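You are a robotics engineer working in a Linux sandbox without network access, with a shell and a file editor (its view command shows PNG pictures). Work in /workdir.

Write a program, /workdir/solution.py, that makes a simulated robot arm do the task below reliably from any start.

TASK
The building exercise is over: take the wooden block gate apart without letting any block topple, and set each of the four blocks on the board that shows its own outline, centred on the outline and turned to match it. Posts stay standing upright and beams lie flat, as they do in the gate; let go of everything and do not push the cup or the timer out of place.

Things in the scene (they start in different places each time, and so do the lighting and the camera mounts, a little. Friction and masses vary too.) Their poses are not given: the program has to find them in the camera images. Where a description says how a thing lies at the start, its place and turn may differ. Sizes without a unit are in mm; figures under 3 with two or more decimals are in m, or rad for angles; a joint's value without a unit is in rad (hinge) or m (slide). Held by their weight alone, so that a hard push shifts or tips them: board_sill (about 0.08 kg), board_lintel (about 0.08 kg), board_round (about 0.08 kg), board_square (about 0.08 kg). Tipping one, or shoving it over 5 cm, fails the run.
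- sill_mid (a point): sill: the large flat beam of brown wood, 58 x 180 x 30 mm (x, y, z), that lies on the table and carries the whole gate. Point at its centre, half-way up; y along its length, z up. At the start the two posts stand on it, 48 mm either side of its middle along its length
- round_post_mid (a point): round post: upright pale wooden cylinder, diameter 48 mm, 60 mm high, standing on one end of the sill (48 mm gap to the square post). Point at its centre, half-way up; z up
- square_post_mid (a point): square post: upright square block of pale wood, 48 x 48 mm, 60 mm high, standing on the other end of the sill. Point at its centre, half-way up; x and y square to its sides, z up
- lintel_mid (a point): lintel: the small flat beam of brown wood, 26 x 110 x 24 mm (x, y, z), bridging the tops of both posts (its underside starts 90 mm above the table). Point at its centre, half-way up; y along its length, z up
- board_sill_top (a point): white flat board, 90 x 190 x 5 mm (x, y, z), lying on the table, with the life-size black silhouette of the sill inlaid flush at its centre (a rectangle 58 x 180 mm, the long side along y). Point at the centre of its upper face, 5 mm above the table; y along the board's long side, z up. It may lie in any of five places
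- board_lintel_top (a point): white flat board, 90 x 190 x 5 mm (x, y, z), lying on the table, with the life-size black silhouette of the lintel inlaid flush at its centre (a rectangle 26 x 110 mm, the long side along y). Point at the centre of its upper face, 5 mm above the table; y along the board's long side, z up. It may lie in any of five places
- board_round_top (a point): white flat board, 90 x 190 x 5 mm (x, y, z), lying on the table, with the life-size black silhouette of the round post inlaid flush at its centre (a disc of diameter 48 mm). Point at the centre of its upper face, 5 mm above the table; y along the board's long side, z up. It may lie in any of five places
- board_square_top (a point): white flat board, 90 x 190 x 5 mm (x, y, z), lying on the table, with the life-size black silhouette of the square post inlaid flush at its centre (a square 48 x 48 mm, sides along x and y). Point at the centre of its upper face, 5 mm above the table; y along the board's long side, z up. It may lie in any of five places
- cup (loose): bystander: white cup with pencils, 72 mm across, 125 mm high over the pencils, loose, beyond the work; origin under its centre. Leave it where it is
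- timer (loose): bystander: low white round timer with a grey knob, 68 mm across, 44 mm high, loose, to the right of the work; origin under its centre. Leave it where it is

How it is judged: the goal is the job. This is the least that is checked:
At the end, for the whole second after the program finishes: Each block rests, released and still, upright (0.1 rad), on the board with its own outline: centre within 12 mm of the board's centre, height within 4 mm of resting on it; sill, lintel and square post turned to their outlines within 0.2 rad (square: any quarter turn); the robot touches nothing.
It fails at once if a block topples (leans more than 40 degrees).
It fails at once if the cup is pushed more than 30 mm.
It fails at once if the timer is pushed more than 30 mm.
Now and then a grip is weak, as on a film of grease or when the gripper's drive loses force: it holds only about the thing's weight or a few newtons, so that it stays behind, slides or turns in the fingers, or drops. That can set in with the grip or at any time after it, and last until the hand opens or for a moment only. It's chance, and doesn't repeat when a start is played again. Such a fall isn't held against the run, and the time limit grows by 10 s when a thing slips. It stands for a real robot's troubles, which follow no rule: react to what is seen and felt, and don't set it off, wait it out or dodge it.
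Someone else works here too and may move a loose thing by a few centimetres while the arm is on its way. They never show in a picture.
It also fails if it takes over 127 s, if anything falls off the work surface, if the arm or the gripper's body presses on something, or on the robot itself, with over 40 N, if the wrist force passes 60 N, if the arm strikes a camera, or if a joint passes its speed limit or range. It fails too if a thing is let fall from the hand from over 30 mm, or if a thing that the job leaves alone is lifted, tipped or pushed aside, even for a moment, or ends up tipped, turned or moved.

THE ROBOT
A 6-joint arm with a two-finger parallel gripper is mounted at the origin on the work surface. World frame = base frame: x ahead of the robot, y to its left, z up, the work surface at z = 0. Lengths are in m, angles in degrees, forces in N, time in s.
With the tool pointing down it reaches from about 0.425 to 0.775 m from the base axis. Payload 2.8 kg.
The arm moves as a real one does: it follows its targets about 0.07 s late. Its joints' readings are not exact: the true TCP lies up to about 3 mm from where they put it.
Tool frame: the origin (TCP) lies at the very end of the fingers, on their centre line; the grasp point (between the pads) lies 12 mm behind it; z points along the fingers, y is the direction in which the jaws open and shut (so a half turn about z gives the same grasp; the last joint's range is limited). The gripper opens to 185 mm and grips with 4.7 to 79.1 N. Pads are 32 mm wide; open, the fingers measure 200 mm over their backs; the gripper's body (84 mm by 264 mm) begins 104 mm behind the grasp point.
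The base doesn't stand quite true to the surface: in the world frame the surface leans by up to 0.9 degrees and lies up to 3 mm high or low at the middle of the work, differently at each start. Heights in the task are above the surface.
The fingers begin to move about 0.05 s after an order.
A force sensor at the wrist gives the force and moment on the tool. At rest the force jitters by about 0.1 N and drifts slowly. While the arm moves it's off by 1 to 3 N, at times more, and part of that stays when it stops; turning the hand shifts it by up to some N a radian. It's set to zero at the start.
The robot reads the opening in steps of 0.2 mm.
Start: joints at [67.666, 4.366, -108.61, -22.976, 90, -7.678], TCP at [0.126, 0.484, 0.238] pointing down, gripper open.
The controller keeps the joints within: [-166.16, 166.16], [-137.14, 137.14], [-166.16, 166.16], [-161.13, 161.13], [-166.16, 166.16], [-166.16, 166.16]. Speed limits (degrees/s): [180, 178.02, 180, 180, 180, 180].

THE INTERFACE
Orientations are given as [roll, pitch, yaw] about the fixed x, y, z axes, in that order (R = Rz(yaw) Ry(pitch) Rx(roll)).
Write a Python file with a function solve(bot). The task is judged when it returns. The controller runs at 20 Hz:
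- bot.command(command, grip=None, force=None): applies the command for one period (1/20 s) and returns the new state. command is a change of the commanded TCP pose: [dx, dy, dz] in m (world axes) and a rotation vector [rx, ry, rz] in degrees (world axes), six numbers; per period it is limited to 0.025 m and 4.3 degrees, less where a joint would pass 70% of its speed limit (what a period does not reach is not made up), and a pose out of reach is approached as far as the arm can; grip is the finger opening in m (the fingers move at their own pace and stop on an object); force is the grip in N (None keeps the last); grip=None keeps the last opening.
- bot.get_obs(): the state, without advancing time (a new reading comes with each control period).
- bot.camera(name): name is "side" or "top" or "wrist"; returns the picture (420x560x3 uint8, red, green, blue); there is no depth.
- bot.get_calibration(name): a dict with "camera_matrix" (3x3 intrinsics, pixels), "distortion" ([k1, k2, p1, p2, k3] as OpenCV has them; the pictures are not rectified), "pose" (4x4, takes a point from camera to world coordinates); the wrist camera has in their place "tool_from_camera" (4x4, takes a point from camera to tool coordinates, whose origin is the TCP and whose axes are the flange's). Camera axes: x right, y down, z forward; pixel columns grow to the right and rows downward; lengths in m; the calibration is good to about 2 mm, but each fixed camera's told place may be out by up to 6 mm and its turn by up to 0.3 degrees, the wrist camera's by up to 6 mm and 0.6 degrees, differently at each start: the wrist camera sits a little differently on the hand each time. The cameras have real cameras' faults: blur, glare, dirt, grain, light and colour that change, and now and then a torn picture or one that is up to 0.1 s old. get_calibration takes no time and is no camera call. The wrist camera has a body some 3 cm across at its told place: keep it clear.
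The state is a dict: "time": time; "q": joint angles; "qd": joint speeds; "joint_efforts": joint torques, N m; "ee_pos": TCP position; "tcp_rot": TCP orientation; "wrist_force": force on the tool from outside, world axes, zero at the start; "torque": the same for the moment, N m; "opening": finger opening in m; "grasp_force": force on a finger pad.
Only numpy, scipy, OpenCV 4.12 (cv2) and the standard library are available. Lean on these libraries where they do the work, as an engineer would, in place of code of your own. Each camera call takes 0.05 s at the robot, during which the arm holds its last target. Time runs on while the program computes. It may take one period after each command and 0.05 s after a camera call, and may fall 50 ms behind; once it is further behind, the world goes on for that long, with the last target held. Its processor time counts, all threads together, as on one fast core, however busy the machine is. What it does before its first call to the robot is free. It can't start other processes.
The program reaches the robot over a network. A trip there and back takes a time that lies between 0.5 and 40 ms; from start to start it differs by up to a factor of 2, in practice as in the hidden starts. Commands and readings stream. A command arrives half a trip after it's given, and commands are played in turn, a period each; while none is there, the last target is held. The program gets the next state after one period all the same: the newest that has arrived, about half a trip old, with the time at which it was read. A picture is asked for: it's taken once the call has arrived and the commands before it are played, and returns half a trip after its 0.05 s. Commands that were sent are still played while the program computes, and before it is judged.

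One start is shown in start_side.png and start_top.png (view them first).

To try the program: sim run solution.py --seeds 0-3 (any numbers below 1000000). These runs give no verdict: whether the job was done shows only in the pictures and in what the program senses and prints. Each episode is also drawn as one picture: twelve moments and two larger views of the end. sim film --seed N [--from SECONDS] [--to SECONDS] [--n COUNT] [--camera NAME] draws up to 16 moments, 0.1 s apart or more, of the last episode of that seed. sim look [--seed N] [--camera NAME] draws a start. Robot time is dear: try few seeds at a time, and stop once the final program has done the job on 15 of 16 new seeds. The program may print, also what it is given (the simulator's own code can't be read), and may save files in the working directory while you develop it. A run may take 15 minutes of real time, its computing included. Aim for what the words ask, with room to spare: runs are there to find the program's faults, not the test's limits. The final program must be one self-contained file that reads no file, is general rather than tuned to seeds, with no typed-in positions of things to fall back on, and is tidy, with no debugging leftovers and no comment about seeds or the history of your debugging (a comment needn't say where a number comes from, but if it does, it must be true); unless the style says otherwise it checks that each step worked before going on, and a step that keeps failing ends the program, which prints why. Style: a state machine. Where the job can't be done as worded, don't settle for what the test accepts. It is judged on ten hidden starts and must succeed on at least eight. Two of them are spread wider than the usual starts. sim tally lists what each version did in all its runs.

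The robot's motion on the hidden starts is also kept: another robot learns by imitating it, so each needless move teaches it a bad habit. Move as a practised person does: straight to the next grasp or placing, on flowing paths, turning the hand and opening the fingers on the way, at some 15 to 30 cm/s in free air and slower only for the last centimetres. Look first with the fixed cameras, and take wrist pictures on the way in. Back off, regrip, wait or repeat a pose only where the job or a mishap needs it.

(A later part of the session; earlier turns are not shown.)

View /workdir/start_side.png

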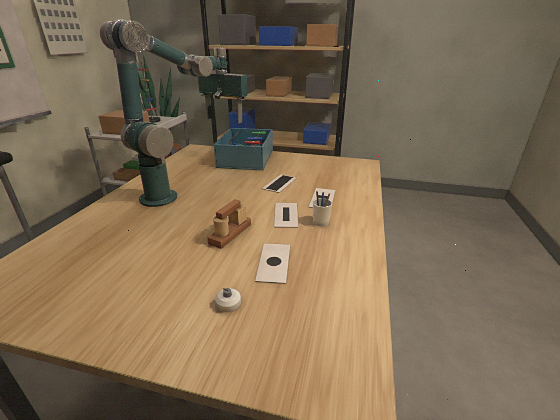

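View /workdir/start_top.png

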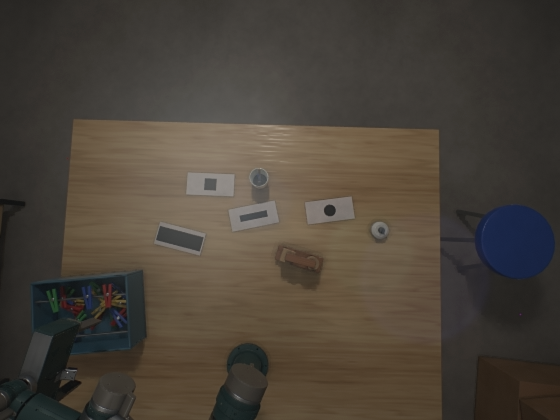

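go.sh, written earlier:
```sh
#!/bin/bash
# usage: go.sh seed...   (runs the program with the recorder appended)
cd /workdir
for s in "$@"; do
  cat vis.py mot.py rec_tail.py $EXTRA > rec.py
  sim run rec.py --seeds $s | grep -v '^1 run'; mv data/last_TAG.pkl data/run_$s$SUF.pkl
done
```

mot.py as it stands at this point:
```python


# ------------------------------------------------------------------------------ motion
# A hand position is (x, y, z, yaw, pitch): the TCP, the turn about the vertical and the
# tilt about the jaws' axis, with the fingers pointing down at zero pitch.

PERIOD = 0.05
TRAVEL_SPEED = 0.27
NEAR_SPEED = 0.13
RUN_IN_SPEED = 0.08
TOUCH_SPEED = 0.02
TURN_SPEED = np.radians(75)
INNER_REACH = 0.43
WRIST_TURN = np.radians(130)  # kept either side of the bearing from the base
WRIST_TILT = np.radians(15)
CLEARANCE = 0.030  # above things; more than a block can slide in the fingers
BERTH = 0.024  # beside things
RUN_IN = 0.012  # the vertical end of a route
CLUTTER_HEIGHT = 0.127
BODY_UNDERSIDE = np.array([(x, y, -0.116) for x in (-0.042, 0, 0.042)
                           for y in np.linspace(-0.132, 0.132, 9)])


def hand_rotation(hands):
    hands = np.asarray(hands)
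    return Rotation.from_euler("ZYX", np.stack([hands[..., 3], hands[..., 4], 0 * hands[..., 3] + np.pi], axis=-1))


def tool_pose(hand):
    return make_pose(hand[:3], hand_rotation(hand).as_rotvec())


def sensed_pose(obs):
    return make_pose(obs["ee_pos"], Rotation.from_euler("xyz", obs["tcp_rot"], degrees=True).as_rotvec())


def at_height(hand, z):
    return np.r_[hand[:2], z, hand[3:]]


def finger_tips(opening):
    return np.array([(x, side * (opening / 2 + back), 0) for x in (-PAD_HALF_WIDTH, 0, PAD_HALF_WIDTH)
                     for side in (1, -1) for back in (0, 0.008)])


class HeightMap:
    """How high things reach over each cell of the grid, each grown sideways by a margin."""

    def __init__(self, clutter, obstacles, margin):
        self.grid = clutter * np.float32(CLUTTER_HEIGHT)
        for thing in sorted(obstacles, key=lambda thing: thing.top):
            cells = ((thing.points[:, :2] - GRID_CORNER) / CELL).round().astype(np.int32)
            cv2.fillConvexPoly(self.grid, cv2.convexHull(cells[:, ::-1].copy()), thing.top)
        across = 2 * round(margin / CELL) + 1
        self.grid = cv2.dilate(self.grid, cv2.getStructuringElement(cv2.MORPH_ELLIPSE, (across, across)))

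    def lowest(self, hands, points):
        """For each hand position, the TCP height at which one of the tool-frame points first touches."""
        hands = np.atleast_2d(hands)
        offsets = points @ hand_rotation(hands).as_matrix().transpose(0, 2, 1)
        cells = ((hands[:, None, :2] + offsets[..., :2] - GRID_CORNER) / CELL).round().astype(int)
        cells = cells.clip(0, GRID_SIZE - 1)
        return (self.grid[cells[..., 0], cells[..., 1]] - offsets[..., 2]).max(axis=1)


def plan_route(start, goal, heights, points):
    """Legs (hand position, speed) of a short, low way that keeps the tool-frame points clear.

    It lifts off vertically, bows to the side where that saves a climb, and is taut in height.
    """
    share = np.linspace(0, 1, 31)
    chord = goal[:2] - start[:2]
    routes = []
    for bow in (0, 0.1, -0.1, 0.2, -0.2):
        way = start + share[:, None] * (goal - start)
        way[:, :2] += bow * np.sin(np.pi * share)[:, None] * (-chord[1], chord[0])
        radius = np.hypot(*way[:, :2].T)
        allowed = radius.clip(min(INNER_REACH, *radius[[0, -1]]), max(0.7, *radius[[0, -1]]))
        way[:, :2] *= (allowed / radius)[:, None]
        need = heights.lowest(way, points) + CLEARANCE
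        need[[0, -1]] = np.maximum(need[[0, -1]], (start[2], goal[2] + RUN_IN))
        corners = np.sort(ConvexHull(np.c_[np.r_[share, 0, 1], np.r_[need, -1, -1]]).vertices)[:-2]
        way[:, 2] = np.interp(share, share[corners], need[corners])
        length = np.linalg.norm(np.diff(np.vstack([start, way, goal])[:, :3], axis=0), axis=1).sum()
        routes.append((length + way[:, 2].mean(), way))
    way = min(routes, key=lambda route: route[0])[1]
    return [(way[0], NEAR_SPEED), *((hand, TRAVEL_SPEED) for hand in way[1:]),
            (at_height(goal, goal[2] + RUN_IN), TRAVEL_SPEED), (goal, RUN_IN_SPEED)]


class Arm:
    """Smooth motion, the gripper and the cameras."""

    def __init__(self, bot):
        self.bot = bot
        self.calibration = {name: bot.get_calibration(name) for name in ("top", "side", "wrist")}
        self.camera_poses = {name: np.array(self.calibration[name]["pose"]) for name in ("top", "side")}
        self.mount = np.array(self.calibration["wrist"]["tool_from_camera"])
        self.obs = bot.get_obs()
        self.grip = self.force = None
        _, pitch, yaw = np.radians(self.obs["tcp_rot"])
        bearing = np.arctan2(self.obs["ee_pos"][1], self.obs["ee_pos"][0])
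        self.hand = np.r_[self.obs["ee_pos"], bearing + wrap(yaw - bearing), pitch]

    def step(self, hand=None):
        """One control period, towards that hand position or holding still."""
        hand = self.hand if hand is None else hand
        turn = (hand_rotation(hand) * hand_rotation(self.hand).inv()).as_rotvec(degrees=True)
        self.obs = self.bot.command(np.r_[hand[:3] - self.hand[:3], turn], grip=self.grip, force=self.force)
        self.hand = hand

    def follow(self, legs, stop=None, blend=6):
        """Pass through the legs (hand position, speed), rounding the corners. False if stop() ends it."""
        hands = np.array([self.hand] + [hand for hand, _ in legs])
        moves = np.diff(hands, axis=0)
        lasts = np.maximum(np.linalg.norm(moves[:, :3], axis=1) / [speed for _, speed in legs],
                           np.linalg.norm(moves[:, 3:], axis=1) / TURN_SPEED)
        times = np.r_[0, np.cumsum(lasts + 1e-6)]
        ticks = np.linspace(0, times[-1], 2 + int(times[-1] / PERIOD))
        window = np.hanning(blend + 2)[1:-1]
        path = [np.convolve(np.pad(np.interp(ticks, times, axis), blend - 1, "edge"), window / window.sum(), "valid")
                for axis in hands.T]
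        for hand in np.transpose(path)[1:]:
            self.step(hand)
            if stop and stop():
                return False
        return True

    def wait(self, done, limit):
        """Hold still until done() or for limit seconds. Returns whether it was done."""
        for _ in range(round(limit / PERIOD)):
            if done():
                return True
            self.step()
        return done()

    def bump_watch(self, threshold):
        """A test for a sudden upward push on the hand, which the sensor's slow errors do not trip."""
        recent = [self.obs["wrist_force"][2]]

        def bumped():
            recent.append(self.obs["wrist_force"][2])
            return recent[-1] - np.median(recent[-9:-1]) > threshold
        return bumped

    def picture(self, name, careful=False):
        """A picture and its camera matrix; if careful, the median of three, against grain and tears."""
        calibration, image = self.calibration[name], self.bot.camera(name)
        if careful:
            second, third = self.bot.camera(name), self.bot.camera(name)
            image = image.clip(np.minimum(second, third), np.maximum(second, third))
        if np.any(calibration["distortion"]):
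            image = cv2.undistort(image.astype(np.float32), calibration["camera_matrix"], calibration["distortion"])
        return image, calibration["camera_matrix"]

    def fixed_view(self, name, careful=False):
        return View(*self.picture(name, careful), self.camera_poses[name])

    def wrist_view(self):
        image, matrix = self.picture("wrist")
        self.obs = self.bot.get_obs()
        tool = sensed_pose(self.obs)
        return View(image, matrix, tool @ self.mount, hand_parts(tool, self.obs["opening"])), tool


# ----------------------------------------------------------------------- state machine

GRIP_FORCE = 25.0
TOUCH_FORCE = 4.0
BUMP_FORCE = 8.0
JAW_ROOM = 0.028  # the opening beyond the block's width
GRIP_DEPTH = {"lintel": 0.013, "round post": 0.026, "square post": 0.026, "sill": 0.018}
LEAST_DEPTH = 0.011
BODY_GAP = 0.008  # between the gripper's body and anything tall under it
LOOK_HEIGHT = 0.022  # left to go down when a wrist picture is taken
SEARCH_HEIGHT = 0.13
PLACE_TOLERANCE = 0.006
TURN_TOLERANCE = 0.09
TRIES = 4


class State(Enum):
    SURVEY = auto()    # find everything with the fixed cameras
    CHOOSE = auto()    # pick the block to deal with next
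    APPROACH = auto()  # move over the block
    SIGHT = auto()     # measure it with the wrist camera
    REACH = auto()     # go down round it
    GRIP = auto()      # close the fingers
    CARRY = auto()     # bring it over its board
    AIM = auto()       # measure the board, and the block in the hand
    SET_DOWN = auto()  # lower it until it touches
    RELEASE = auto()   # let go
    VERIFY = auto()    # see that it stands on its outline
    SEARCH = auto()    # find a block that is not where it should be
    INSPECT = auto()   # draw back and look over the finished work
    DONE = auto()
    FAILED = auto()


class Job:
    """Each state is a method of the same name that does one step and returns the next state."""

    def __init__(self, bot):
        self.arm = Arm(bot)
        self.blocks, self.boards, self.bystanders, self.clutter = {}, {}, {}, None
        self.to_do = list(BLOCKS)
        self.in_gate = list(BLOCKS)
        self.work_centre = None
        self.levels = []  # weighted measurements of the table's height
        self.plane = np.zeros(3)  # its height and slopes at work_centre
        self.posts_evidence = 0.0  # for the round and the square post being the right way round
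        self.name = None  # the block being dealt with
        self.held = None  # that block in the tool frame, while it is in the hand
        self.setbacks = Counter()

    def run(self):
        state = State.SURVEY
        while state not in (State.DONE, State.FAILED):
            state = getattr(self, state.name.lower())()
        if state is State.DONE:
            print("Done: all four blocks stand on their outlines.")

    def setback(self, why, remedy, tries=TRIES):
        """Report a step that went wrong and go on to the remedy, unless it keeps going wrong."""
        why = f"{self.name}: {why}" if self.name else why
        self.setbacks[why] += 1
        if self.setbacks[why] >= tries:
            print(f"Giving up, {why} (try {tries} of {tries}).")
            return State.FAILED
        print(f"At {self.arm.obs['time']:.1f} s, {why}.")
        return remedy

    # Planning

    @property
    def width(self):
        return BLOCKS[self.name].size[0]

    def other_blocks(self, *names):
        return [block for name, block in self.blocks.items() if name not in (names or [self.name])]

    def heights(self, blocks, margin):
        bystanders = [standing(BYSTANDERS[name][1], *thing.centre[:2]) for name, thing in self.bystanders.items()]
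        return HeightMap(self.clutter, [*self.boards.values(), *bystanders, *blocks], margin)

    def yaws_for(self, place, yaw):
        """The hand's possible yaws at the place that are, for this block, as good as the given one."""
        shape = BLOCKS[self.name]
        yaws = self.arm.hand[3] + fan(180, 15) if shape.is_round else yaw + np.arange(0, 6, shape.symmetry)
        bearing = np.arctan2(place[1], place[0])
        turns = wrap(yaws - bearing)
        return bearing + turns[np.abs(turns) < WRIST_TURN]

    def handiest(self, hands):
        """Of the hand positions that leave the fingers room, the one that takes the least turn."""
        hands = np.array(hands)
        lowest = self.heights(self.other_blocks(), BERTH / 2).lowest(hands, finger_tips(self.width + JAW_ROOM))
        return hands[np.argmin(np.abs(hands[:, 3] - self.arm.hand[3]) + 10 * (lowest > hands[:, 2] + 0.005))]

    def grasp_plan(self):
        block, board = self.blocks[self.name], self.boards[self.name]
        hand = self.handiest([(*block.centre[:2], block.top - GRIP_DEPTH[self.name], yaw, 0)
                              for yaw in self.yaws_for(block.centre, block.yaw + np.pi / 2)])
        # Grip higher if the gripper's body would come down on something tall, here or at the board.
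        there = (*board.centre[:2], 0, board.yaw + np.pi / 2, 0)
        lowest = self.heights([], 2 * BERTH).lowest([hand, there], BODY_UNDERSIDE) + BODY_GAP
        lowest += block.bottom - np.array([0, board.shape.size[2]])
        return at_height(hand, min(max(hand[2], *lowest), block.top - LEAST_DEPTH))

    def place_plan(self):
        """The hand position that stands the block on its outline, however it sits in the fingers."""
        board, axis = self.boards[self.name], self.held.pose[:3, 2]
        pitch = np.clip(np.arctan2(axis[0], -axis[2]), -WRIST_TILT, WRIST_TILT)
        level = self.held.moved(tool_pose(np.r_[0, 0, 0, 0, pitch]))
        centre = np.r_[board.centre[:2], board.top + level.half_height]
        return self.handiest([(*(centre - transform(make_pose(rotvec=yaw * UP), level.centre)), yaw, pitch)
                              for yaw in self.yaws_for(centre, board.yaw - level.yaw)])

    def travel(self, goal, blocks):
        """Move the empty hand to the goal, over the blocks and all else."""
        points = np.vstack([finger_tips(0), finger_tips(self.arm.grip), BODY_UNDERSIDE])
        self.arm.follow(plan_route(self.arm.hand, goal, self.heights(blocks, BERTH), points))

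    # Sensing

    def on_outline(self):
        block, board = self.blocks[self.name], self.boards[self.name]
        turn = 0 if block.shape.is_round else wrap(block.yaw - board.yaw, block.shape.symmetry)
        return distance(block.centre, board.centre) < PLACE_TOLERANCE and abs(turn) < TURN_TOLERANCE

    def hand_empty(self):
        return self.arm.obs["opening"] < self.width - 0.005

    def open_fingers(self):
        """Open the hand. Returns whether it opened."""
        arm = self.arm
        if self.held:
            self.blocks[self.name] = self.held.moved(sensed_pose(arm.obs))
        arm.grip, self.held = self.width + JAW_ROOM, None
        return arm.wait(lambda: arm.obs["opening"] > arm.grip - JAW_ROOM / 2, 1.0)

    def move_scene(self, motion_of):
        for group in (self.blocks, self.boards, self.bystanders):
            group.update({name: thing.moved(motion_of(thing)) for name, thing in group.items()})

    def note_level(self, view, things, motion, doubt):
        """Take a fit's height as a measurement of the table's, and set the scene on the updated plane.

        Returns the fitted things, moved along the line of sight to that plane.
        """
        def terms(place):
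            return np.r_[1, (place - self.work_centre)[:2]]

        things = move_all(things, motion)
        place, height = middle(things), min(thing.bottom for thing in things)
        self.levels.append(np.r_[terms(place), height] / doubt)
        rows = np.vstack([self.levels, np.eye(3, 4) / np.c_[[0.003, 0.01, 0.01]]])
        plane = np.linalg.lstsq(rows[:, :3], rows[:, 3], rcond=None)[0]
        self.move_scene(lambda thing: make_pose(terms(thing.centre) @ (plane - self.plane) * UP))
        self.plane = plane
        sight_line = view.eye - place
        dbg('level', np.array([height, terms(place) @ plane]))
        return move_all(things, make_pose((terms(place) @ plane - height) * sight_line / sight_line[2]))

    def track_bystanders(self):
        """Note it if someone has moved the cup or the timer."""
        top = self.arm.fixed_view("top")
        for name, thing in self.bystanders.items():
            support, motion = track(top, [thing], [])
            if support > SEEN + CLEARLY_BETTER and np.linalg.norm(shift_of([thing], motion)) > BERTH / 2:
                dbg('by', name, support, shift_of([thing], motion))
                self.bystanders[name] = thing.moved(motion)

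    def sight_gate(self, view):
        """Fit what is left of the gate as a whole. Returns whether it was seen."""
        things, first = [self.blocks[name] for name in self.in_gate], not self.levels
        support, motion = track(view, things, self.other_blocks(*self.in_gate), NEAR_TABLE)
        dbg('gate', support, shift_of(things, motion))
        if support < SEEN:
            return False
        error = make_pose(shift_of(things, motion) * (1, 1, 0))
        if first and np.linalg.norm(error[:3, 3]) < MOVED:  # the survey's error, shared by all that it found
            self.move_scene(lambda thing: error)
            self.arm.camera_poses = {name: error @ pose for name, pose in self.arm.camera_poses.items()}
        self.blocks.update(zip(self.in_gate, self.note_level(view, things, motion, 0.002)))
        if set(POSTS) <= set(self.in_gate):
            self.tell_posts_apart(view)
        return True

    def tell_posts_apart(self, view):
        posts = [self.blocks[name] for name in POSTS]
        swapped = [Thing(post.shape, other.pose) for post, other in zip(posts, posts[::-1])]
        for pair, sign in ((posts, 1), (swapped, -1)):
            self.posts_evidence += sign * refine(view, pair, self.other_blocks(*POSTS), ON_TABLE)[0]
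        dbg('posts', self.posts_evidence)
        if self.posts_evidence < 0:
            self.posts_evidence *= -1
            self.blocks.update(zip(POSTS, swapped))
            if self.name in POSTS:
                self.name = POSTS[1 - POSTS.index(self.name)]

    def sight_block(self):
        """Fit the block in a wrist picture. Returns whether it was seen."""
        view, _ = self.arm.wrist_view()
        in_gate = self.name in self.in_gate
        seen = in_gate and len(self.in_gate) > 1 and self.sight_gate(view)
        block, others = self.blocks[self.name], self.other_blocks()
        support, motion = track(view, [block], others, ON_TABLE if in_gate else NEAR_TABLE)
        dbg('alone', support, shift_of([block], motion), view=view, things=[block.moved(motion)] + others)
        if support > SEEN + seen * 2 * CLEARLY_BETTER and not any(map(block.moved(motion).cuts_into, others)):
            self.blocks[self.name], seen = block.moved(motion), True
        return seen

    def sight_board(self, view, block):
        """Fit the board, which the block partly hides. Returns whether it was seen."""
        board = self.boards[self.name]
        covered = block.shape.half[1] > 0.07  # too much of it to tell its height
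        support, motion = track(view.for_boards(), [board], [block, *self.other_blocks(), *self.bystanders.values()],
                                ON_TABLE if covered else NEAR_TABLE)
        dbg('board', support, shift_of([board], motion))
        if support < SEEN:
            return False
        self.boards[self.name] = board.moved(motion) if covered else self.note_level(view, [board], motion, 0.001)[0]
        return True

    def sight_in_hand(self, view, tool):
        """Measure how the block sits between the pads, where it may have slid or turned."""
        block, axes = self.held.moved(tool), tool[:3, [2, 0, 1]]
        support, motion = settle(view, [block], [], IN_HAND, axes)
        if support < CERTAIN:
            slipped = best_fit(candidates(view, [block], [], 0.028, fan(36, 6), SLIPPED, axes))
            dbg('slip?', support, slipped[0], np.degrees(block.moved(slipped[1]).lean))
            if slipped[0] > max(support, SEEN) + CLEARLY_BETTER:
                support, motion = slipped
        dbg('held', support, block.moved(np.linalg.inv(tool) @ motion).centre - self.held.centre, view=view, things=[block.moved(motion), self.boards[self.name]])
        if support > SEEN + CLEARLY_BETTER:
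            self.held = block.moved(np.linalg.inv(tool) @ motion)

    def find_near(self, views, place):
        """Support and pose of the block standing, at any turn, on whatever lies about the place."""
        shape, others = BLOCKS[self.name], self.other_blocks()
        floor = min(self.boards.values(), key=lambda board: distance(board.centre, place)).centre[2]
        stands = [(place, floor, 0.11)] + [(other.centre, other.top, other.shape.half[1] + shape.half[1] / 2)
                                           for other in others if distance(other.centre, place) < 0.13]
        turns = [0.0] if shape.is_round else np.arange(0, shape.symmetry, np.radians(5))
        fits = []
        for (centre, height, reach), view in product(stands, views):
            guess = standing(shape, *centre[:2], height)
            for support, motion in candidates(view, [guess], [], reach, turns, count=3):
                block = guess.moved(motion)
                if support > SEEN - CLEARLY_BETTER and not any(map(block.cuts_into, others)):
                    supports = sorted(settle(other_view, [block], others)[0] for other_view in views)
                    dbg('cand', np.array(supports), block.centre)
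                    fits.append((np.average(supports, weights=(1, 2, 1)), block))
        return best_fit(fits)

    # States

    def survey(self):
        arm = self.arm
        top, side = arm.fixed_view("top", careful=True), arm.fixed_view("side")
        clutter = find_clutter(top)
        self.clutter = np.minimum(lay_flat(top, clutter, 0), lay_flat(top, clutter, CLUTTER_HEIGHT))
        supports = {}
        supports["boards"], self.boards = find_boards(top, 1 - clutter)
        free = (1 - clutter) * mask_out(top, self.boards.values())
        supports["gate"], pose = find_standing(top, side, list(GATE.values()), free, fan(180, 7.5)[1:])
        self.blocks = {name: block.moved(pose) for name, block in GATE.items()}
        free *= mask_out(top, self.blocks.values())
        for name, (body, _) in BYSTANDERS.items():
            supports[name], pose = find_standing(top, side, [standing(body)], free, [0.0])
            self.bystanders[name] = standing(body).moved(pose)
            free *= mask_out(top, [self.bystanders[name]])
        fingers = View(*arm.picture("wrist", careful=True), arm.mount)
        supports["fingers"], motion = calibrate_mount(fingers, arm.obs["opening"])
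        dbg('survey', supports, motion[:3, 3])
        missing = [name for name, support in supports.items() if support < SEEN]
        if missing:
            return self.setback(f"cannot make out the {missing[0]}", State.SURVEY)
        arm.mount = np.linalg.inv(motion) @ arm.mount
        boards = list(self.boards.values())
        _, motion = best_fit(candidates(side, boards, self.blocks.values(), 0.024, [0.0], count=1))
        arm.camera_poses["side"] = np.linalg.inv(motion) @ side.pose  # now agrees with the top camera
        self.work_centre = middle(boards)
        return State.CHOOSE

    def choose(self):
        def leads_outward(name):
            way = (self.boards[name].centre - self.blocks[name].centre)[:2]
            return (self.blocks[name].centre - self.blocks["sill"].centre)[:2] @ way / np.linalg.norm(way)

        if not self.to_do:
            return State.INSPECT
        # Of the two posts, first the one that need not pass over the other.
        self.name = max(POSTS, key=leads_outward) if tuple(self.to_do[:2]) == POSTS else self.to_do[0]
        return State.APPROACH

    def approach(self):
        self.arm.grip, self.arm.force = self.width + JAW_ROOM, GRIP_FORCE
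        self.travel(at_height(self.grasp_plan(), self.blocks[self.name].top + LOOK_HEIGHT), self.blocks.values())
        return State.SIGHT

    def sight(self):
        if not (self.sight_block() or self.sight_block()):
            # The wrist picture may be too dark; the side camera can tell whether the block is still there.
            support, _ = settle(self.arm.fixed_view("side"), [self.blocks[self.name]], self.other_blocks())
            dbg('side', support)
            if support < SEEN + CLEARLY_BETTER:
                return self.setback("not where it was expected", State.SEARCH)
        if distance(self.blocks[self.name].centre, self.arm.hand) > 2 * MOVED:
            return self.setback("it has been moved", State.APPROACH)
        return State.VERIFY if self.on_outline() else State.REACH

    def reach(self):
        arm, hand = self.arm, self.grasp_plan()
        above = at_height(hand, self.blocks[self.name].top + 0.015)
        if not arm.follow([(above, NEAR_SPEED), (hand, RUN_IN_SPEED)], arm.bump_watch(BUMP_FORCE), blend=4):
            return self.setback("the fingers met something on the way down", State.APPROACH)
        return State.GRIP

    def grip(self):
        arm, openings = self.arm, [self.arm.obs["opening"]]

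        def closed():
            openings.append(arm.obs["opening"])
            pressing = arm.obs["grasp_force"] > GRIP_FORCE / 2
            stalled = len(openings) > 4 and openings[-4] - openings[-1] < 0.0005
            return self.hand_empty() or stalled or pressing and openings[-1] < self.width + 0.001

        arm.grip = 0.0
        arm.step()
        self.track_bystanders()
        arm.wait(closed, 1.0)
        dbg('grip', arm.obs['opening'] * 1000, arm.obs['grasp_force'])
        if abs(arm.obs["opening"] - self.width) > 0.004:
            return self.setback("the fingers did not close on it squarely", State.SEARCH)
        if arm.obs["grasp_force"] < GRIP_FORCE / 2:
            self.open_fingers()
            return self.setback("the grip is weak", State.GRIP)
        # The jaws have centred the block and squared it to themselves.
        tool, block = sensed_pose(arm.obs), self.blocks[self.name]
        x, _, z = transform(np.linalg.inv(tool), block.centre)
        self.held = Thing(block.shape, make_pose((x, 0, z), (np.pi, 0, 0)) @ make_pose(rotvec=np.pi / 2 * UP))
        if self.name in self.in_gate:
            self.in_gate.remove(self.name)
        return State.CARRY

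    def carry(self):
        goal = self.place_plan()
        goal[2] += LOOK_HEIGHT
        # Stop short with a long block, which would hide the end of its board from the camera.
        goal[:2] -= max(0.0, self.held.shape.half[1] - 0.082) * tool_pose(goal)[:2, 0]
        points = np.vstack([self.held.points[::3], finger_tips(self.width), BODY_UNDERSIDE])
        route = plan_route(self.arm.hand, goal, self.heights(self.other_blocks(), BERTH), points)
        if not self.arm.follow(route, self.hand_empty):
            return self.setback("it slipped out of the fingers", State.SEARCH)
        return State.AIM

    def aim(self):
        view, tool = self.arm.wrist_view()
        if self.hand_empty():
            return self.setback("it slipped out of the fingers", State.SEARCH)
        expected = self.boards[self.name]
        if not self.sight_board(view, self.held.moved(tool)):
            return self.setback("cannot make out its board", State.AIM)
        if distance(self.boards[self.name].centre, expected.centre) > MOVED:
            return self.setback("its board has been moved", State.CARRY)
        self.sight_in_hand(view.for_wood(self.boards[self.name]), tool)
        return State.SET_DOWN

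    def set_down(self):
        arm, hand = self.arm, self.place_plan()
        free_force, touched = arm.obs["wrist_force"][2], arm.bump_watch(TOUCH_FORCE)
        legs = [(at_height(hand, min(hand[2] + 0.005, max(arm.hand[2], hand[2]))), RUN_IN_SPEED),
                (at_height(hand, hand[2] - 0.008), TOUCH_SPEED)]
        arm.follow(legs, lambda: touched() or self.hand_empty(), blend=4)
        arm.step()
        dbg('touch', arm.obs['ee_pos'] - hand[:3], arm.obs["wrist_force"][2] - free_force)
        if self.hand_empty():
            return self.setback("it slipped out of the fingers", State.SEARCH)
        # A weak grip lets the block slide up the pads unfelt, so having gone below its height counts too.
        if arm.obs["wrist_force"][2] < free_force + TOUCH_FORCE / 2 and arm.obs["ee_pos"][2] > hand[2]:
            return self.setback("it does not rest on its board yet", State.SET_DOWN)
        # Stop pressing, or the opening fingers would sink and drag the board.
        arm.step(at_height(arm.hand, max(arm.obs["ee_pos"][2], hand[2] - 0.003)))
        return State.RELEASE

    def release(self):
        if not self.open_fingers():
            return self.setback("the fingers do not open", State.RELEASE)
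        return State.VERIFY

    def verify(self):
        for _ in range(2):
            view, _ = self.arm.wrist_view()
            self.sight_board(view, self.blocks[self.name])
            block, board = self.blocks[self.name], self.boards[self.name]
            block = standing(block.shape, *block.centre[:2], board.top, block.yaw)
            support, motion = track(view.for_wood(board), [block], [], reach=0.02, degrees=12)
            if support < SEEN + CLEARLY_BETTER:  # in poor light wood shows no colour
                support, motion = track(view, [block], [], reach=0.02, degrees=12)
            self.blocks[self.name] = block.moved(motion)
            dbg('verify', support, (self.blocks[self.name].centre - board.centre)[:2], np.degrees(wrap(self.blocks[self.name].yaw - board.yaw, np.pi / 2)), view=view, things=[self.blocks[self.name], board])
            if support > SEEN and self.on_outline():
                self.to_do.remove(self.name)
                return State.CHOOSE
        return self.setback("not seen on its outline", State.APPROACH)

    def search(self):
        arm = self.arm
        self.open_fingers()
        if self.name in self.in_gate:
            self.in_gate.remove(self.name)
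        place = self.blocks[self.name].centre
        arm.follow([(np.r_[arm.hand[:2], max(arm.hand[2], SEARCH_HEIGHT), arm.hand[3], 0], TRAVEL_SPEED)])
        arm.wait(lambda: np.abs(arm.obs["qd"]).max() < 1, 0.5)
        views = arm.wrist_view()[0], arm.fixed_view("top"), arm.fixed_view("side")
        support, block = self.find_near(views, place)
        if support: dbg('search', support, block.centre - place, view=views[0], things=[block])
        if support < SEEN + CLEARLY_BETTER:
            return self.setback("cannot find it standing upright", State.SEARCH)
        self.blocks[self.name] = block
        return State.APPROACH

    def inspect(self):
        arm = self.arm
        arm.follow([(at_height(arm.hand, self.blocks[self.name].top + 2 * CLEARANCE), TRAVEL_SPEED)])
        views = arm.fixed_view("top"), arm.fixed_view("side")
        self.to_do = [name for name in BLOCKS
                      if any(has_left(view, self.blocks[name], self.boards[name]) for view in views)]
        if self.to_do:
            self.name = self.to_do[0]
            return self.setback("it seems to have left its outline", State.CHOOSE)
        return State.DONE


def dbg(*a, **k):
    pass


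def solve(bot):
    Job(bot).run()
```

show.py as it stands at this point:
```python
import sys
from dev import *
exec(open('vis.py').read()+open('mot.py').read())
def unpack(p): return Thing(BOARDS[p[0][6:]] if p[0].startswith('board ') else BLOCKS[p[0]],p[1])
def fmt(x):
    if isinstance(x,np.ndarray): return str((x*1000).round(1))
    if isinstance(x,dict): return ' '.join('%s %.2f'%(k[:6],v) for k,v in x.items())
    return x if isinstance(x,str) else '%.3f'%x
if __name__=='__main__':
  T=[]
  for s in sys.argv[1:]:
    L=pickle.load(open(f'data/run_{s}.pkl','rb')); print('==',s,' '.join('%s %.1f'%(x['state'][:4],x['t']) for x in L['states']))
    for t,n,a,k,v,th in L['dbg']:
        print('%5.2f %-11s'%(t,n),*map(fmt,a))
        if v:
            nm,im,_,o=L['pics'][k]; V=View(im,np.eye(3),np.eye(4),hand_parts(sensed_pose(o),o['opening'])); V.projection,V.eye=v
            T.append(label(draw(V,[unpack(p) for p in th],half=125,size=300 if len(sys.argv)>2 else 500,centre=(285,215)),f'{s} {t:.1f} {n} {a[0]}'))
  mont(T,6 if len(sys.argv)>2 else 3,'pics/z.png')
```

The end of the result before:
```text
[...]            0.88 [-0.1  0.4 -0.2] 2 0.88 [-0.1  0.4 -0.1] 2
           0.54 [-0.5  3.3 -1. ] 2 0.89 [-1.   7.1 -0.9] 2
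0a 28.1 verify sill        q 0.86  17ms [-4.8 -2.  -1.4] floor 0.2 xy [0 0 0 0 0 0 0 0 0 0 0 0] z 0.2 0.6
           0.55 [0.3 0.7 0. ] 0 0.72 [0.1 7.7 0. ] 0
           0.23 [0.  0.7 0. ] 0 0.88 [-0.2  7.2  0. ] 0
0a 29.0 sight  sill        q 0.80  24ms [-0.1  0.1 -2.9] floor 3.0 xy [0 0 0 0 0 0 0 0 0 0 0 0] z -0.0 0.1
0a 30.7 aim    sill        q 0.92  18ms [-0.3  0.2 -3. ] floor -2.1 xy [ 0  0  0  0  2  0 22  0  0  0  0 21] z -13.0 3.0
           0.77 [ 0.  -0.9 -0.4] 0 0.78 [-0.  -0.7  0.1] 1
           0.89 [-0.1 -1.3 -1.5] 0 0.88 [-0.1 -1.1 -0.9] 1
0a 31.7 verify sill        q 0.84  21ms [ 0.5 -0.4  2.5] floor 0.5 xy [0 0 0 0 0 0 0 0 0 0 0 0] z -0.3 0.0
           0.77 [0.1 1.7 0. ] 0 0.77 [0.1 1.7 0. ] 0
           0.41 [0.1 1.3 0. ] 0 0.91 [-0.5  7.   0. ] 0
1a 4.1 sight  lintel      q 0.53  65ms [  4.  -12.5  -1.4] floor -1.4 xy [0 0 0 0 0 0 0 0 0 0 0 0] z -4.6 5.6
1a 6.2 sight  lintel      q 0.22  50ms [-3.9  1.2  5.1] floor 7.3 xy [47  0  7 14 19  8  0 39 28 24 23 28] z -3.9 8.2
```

```bash
cd /workdir; cat > ed.py <<'E'
def rep(s,a,b):
    assert a in s,a
    return s.replace(a,b)
def cut(s,a,b,new):
    i=s.index(a);j=s.index(b,i);return s[:i]+new+s[j:]
E
python3 - <<'E'
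from ed import *
s=open('mot.py').read()
s=cut(s,'    def aim(','        if distance(self.boards[self.name].centre, expected','''    def aim(self):
        arm, expected = self.arm, self.boards[self.name]
        for _ in range(2):
            view, tool = arm.wrist_view()
            if self.hand_empty():
                return self.setback("it slipped out of the fingers", State.SEARCH)
            if self.sight_board(view, self.held.moved(tool)):
                break
        else:
            self.carry_to(arm.hand + np.r_[CLEARANCE * (UP - tool[:3, 0]), 0, 0])  # uncover the board
            return self.setback("cannot make out its board", State.AIM)
''')
s=rep(s,"        arm, expected = self.arm, self.boards[self.name]\n","        arm = self.arm\n")
s=rep(s,"distance(self.boards[self.name].centre, expected.centre) > MOVED","distance(self.boards[self.name].centre, self.held.moved(tool).centre) > MOVED")
s=cut(s,"        points = np.vstack([self.held.points[::3]",'            return self.setback("it slipped',"        if not self.carry_to(goal):\n")
s=rep(s,"    # Sensing\n",'''    def carry_to(self, goal):
        """Move the hand with its block to the goal. Returns whether it kept hold of the block."""
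        points = np.vstack([self.held.points[::3], finger_tips(self.width), BODY_UNDERSIDE])
        route = plan_route(self.arm.hand, goal, self.heights(self.other_blocks(), BERTH), points)
        return self.arm.follow(route, self.hand_empty)

    # Sensing
''')
s=rep(s,"def travel(self, goal, blocks)","def travel(self, goal)").replace("self.heights(blocks, BERTH), points","self.heights(self.blocks.values(), BERTH), points").replace("LOOK_HEIGHT), self.blocks.values())","LOOK_HEIGHT))")
open('mot.py','w').write(s)
s=open('show.py').read()
s=rep(s,"        print('%5.2f","        if a[0] not in('left','grip','cand') or a[0]=='left' and a[2]>a[1]+.1 or a[0]=='grip' and a[2]<20: print('%5.2f")
open('show.py','w').write(s)
E
sed -i "s/grep -v '^1 run'/grep -v '^1 run' | sed 's,(forces smoothed.*limit),,'/" go.sh
./go.sh 1 5 2; python3 show.py 1 5 2
```

View /workdir/pics/z.png

```text
seed 1: ran (32.37 s, 1.05 s of it while the program computed)
  peaks : {'wrist_N': 17.93, 'joint_speed': 0.51}
  printed:
    At 26.7 s, sill: cannot make out its board.
    At 26.8 s, sill: its board has been moved.
    At 28.2 s, sill: cannot make out its board.
    At 28.2 s, sill: its board has been moved.
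    At 29.6 s, sill: cannot make out its board.
    At 29.7 s, sill: its board has been moved.
    Giving up, sill: cannot make out its board (try 4 of 4).
seed 1 drawn, picture: /workdir/pics/film_21_1.png
seed 5: ran (29.08 s, 1.03 s of it while the program computed)
  peaks : {'wrist_N': 15.8, 'joint_speed': 0.32}
  printed:
    Done: all four blocks stand on their outlines.
seed 5 drawn, picture: /workdir/pics/film_22_5.png
seed 2: ran (32.38 s, 0.93 s of it while the program computed)
  peaks : {'wrist_N': 24.31, 'joint_speed': 0.38}; upsets: ['board_sill was moved 19 mm at 5.0 s']
  printed:
    Done: all four blocks stand on their outlines.
seed 2 drawn, picture: /workdir/pics/film_23_2.png
== 1 surv 0.0 choo 0.0 appr 0.0 sigh 4.3 reac 4.3 grip 5.0 carr 5.3 aim 7.0 set_ 7.0 rele 7.6 veri 7.8 choo 7.9 appr 7.9 sigh 9.8 reac 9.8 grip 10.6 carr 10.9 aim 13.1 set_ 13.2 rele 13.9 veri 14.1 choo 14.2 appr 14.2 sigh 16.7 reac 16.8 grip 17.6 carr 17.8 aim 19.5 set_ 19.6 rele 20.6 veri 20.8 choo 20.8 appr 20.8 sigh 22.6 reac 22.8 grip 23.4 carr 23.7 aim 25.9 aim 26.7 carr 26.8 aim 27.3 aim 28.2 carr 28.2 aim 28.8 aim 29.6 carr 29.7 aim 30.3
 0.00 None        survey boards 0.72 gate 0.65 cup 0.54 timer 0.69 finger 0.92 [-2.6 -4.1  1.1]
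 4.33 lintel      gate 0.527 [  3.9 -12.6  -1.6]
 4.33 lintel      level [-1.6 -1.1]
 4.33 lintel      posts 0.173
 4.33 lintel      alone 0.560 [ 0.4 -0.4  0. ]
 7.03 lintel      board 0.662 [ 0.2 -0.5 -1.6]
 7.03 lintel      level [-2.7 -2.6]
 7.03 lintel      slip? 0.226 0.245 22.481
 7.03 lintel      held 0.226 [-5.6 -0.1 -1.5]
 7.58 lintel      touch [ 0.2 -0.   2.6] 8.418
 7.90 lintel      board 0.875 [ 0.1 -0.2  1.2]
 7.90 lintel      level [-1.4 -2. ]
 7.90 lintel      verify 0.441 [-1.7  0.9] -2.486
 9.82 round post  gate 0.610 [ 1.7 -2.1 -7.2]
 9.82 round post  level [-8.6 -3.8]
 9.82 round post  posts 0.480
 9.82 round post  alone 0.721 [-0.8 -0.5  0. ]
13.15 round post  board 0.846 [2.9 0.4 5.4]
13.15 round post  level [ 0.3 -0.2]
13.15 round post  slip? 0.620 0.591 9.069
13.15 round post  held 0.620 [ 0.6 -0.2 -3.1]
13.85 round post  touch [1.7 1.6 1. ] 15.407
14.18 round post  board 0.819 [-0.5 -0.   0.2]
14.18 round post  level [ 0.  -0.1]
14.18 round post  verify 0.730 [1.6 1.9] 3.962
16.76 square post gate 0.517 [-2.4  4.8  1.1]
16.76 square post level [-1.5 -2.2]
16.76 square post alone 0.711 [ 2.1 -5.   0. ]
19.62 square post board 0.827 [2.9 0.2 0.6]
19.62 square post level [-2.  -2.2]
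19.62 square post held 0.785 [ 0.9 -0.3 -4. ]
20.52 square post touch [2.9 0.8 0.2] 18.911
20.83 square post board 0.758 [-0.8  0.1 -1.5]
20.83 square post level [-3.7 -2.8]
20.83 square post verify 0.626 [ 2.5 -0.2] 0.947
22.72 sill        alone 0.298 [ 4.3 -0.4  0. ]
22.79 sill        alone 0.519 [-1.1 -3.   0. ]
25.98 sill        board 0.250 [-0.8  3.5  0. ]
26.05 sill        board 0.319 [-0.7  1.2  0. ]
26.77 sill        board 0.588 [-2.  2.  0.]
27.38 sill        board 0.229 [ 1.5 -0.3  0. ]
27.46 sill        board 0.280 [ 1.2 -0.3  0. ]
28.23 sill        board 0.481 [-0.2  0.7  0. ]
28.85 sill        board 0.219 [1.8 1.5 0. ]
28.93 sill        board 0.312 [ 1.3 -0.8  0. ]
29.64 sill        board 0.315 [-0.5  0.3  0. ]
29.71 sill        board 0.463 [ 1.3 -2.   0. ]
30.33 sill        board 0.223 [ 1.4 -0.2  0. ]
30.40 sill        board 0.251 [-0.1  1.8  0. ]
== 5 surv 0.0 choo 0.0 appr 0.0 sigh 4.4 reac 4.5 grip 5.1 carr 5.4 aim 7.1 set_ 7.2 rele 7.9 veri 8.1 choo 8.2 appr 8.2 sigh 9.8 reac 9.9 grip 10.7 carr 10.9 aim 12.5 set_ 12.6 rele 13.2 veri 13.4 choo 13.5 appr 13.5 sigh 15.1 reac 15.1 grip 15.9 carr 16.2 aim 18.4 set_ 18.5 rele 19.3 veri 19.5 choo 19.6 appr 19.6 sigh 22.0 reac 22.1 grip 22.7 carr 23.0 aim 25.6 set_ 25.7 rele 26.5 veri 26.7 choo 26.8 insp 26.8
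 0.00 None        survey boards 0.77 gate 0.69 cup 0.63 timer 0.58 finger 0.91 [4.  1.5 4.5]
 4.52 lintel      gate 0.621 [ 3.8 -5.2 -2.3]
 4.52 lintel      level [-2.3 -1.8]
 4.52 lintel      posts 0.143
 4.52 lintel      alone 0.608 [-2.5 -1.1  0. ]
 7.18 lintel      board 0.854 [-2.5  1.5 -0.1]
 7.18 lintel      level [-1.2 -1.2]
 7.18 lintel      slip? 0.428 0.404 7.313
 7.18 lintel      held 0.428 [-0.4 -0.3  6.1]
 7.83 lintel      touch [0.9 0.6 2.2] 10.061
 8.17 lintel      board 0.933 [-0.2  0.1  0.3]
 8.17 lintel      level [-1.  -1.1]
 8.17 lintel      verify 0.570 [-2.2  1.5] -3.653
 9.88 square post gate 0.589 [ 0.  -1.2  6.1]
 9.88 square post level [4.3 0.5]
 9.88 square post posts 0.273
 9.88 square post alone 0.678 [0.9 3.5 0. ]
12.58 square post board 0.865 [-2.4 -0.7 -8.1]
12.58 square post level [-7.  -5.9]
12.58 square post slip? 0.557 0.545 22.662
12.58 square post held 0.557 [ 1.2 -0.  -1. ]
13.18 square post touch [2.  0.8 4.5] 16.699
13.51 square post board 0.829 [-0.4  0.1  0.4]
13.51 square post level [-5.4 -5.6]
13.51 square post verify 0.512 [ 1.6 -0.5] -0.622
15.14 round post  gate 0.604 [-2.3  2.2 -4.6]
15.14 round post  level [-6.4 -2.8]
15.14 round post  alone 0.725 [-0.5 -0.2  0. ]
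18.51 round post  board 0.917 [-2.4  1.8 -2.4]
18.51 round post  level [-0.2  0.4]
18.51 round post  slip? 0.463 0.473 0.339
18.51 round post  held 0.463 [-1.8 -0.1  4.2]
19.26 round post  touch [1.7 0.2 0.9] 10.521
19.59 round post  board 0.826 [-1.2 -0.2 -0.7]
19.59 round post  level [-0.2  0.1]
19.59 round post  verify 0.679 [2.4 0. ] -26.588
22.07 sill        alone 0.595 [1.3 1.  0. ]
25.68 sill        board 0.671 [-3.  2.  0.]
25.68 sill        slip? 0.736 0.724 5.516
25.68 sill        held 0.736 [ 0.3 -1.   0.4]
26.43 sill        touch [1.7 1.4 1.1] 14.682
26.77 sill        board 0.578 [-0.3 -0.6  0. ]
26.77 sill        verify 0.598 [1.8 0.8] 0.439
== 2 surv 0.0 choo 0.0 appr 0.0 sigh 3.2 reac 3.3 grip 3.9 carr 4.2 aim 7.0 set_ 7.1 rele 8.1 veri 8.3 choo 8.4 appr 8.4 sigh 11.2 reac 11.3 grip 12.0 carr 12.3 aim 14.1 set_ 14.2 rele 15.2 veri 15.3 choo 15.4 appr 15.4 sigh 17.7 reac 17.8 grip 18.5 carr 18.8 aim 21.7 set_ 21.8 rele 22.7 veri 22.9 choo 23.0 appr 23.0 sigh 26.1 reac 26.1 grip 26.8 carr 27.1 aim 28.6 set_ 28.6 rele 29.9 veri 30.1 choo 30.1 insp 30.1
 0.00 None        survey boards 0.73 gate 0.63 cup 0.56 timer 0.72 finger 0.95 [-4.1  1.3  2.2]
 3.31 lintel      gate 0.657 [-4.7 -5.8  2.6]
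 3.31 lintel      level [2.6 2.3]
 3.31 lintel      posts 0.289
 3.31 lintel      alone 0.615 [-0.1 -0.6  0. ]
 7.12 lintel      board 0.947 [-1.5  1.1 -1.9]
 7.12 lintel      level [-1.7 -1.5]
 7.12 lintel      held 0.855 [ 0.4  0.1 -0.4]
 8.03 lintel      touch [ 1.8 -0.4 -1.9] 17.718
 8.36 lintel      board 0.943 [-0.6  0.2  0.4]
 8.36 lintel      level [-1.1 -1.3]
 8.36 lintel      verify 0.755 [ 2.1 -0.2] -0.113
11.28 square post gate 0.679 [-0.2  0.9  2.2]
11.28 square post level [4.4 3.2]
11.28 square post posts 0.620
11.28 square post alone 0.826 [ 0.1 -0.9  0. ]
14.20 square post board 0.937 [-2.4  3.1 -0.8]
14.20 square post level [-0.1  0.2]
14.20 square post slip? 0.586 0.668 4.789
14.20 square post held 0.586 [-1.1 -0.1  2.3]
15.10 square post touch [ 2.5 -0.1 -2.8] 19.837
15.43 square post board 0.948 [-0.   0.1  0.6]
15.43 square post level [0.8 0.4]
15.43 square post verify 0.546 [1.6 0.2] -0.438
17.77 round post  gate 0.671 [-1.   1.3  0.3]
17.77 round post  level [3.4 3.3]
17.77 round post  alone 0.743 [ 0.3 -0.8  0. ]
21.82 round post  board 0.942 [-2.9  1.8 -1. ]
21.82 round post  level [-1.9 -1.6]
21.82 round post  slip? 0.469 0.534 8.186
21.82 round post  held 0.469 [-0.1 -0.2 -2.2]
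22.68 round post  touch [ 1.7 -0.2 -0.7] 11.837
23.01 round post  board 0.898 [-1.3  0.6  0.8]
23.01 round post  level [-0.8 -1.2]
23.01 round post  verify 0.547 [ 3.1 -0.9] -11.442
26.14 sill        alone 0.801 [0.4 0.3 0. ]
28.65 sill        board 0.936 [15.8 -8.9  0. ]
28.65 sill        held 0.864 [-0.1  0.7  4.4]
29.81 sill        touch [ 2.4  0.5 -4.4] 11.587
30.14 sill        board 0.852 [-0.8  0.2  0. ]
30.14 sill        verify 0.925 [ 1.3 -0. ] -0.041
30.69 sill        left 0.313 0.551 [15.9 32.4  0. ]
```

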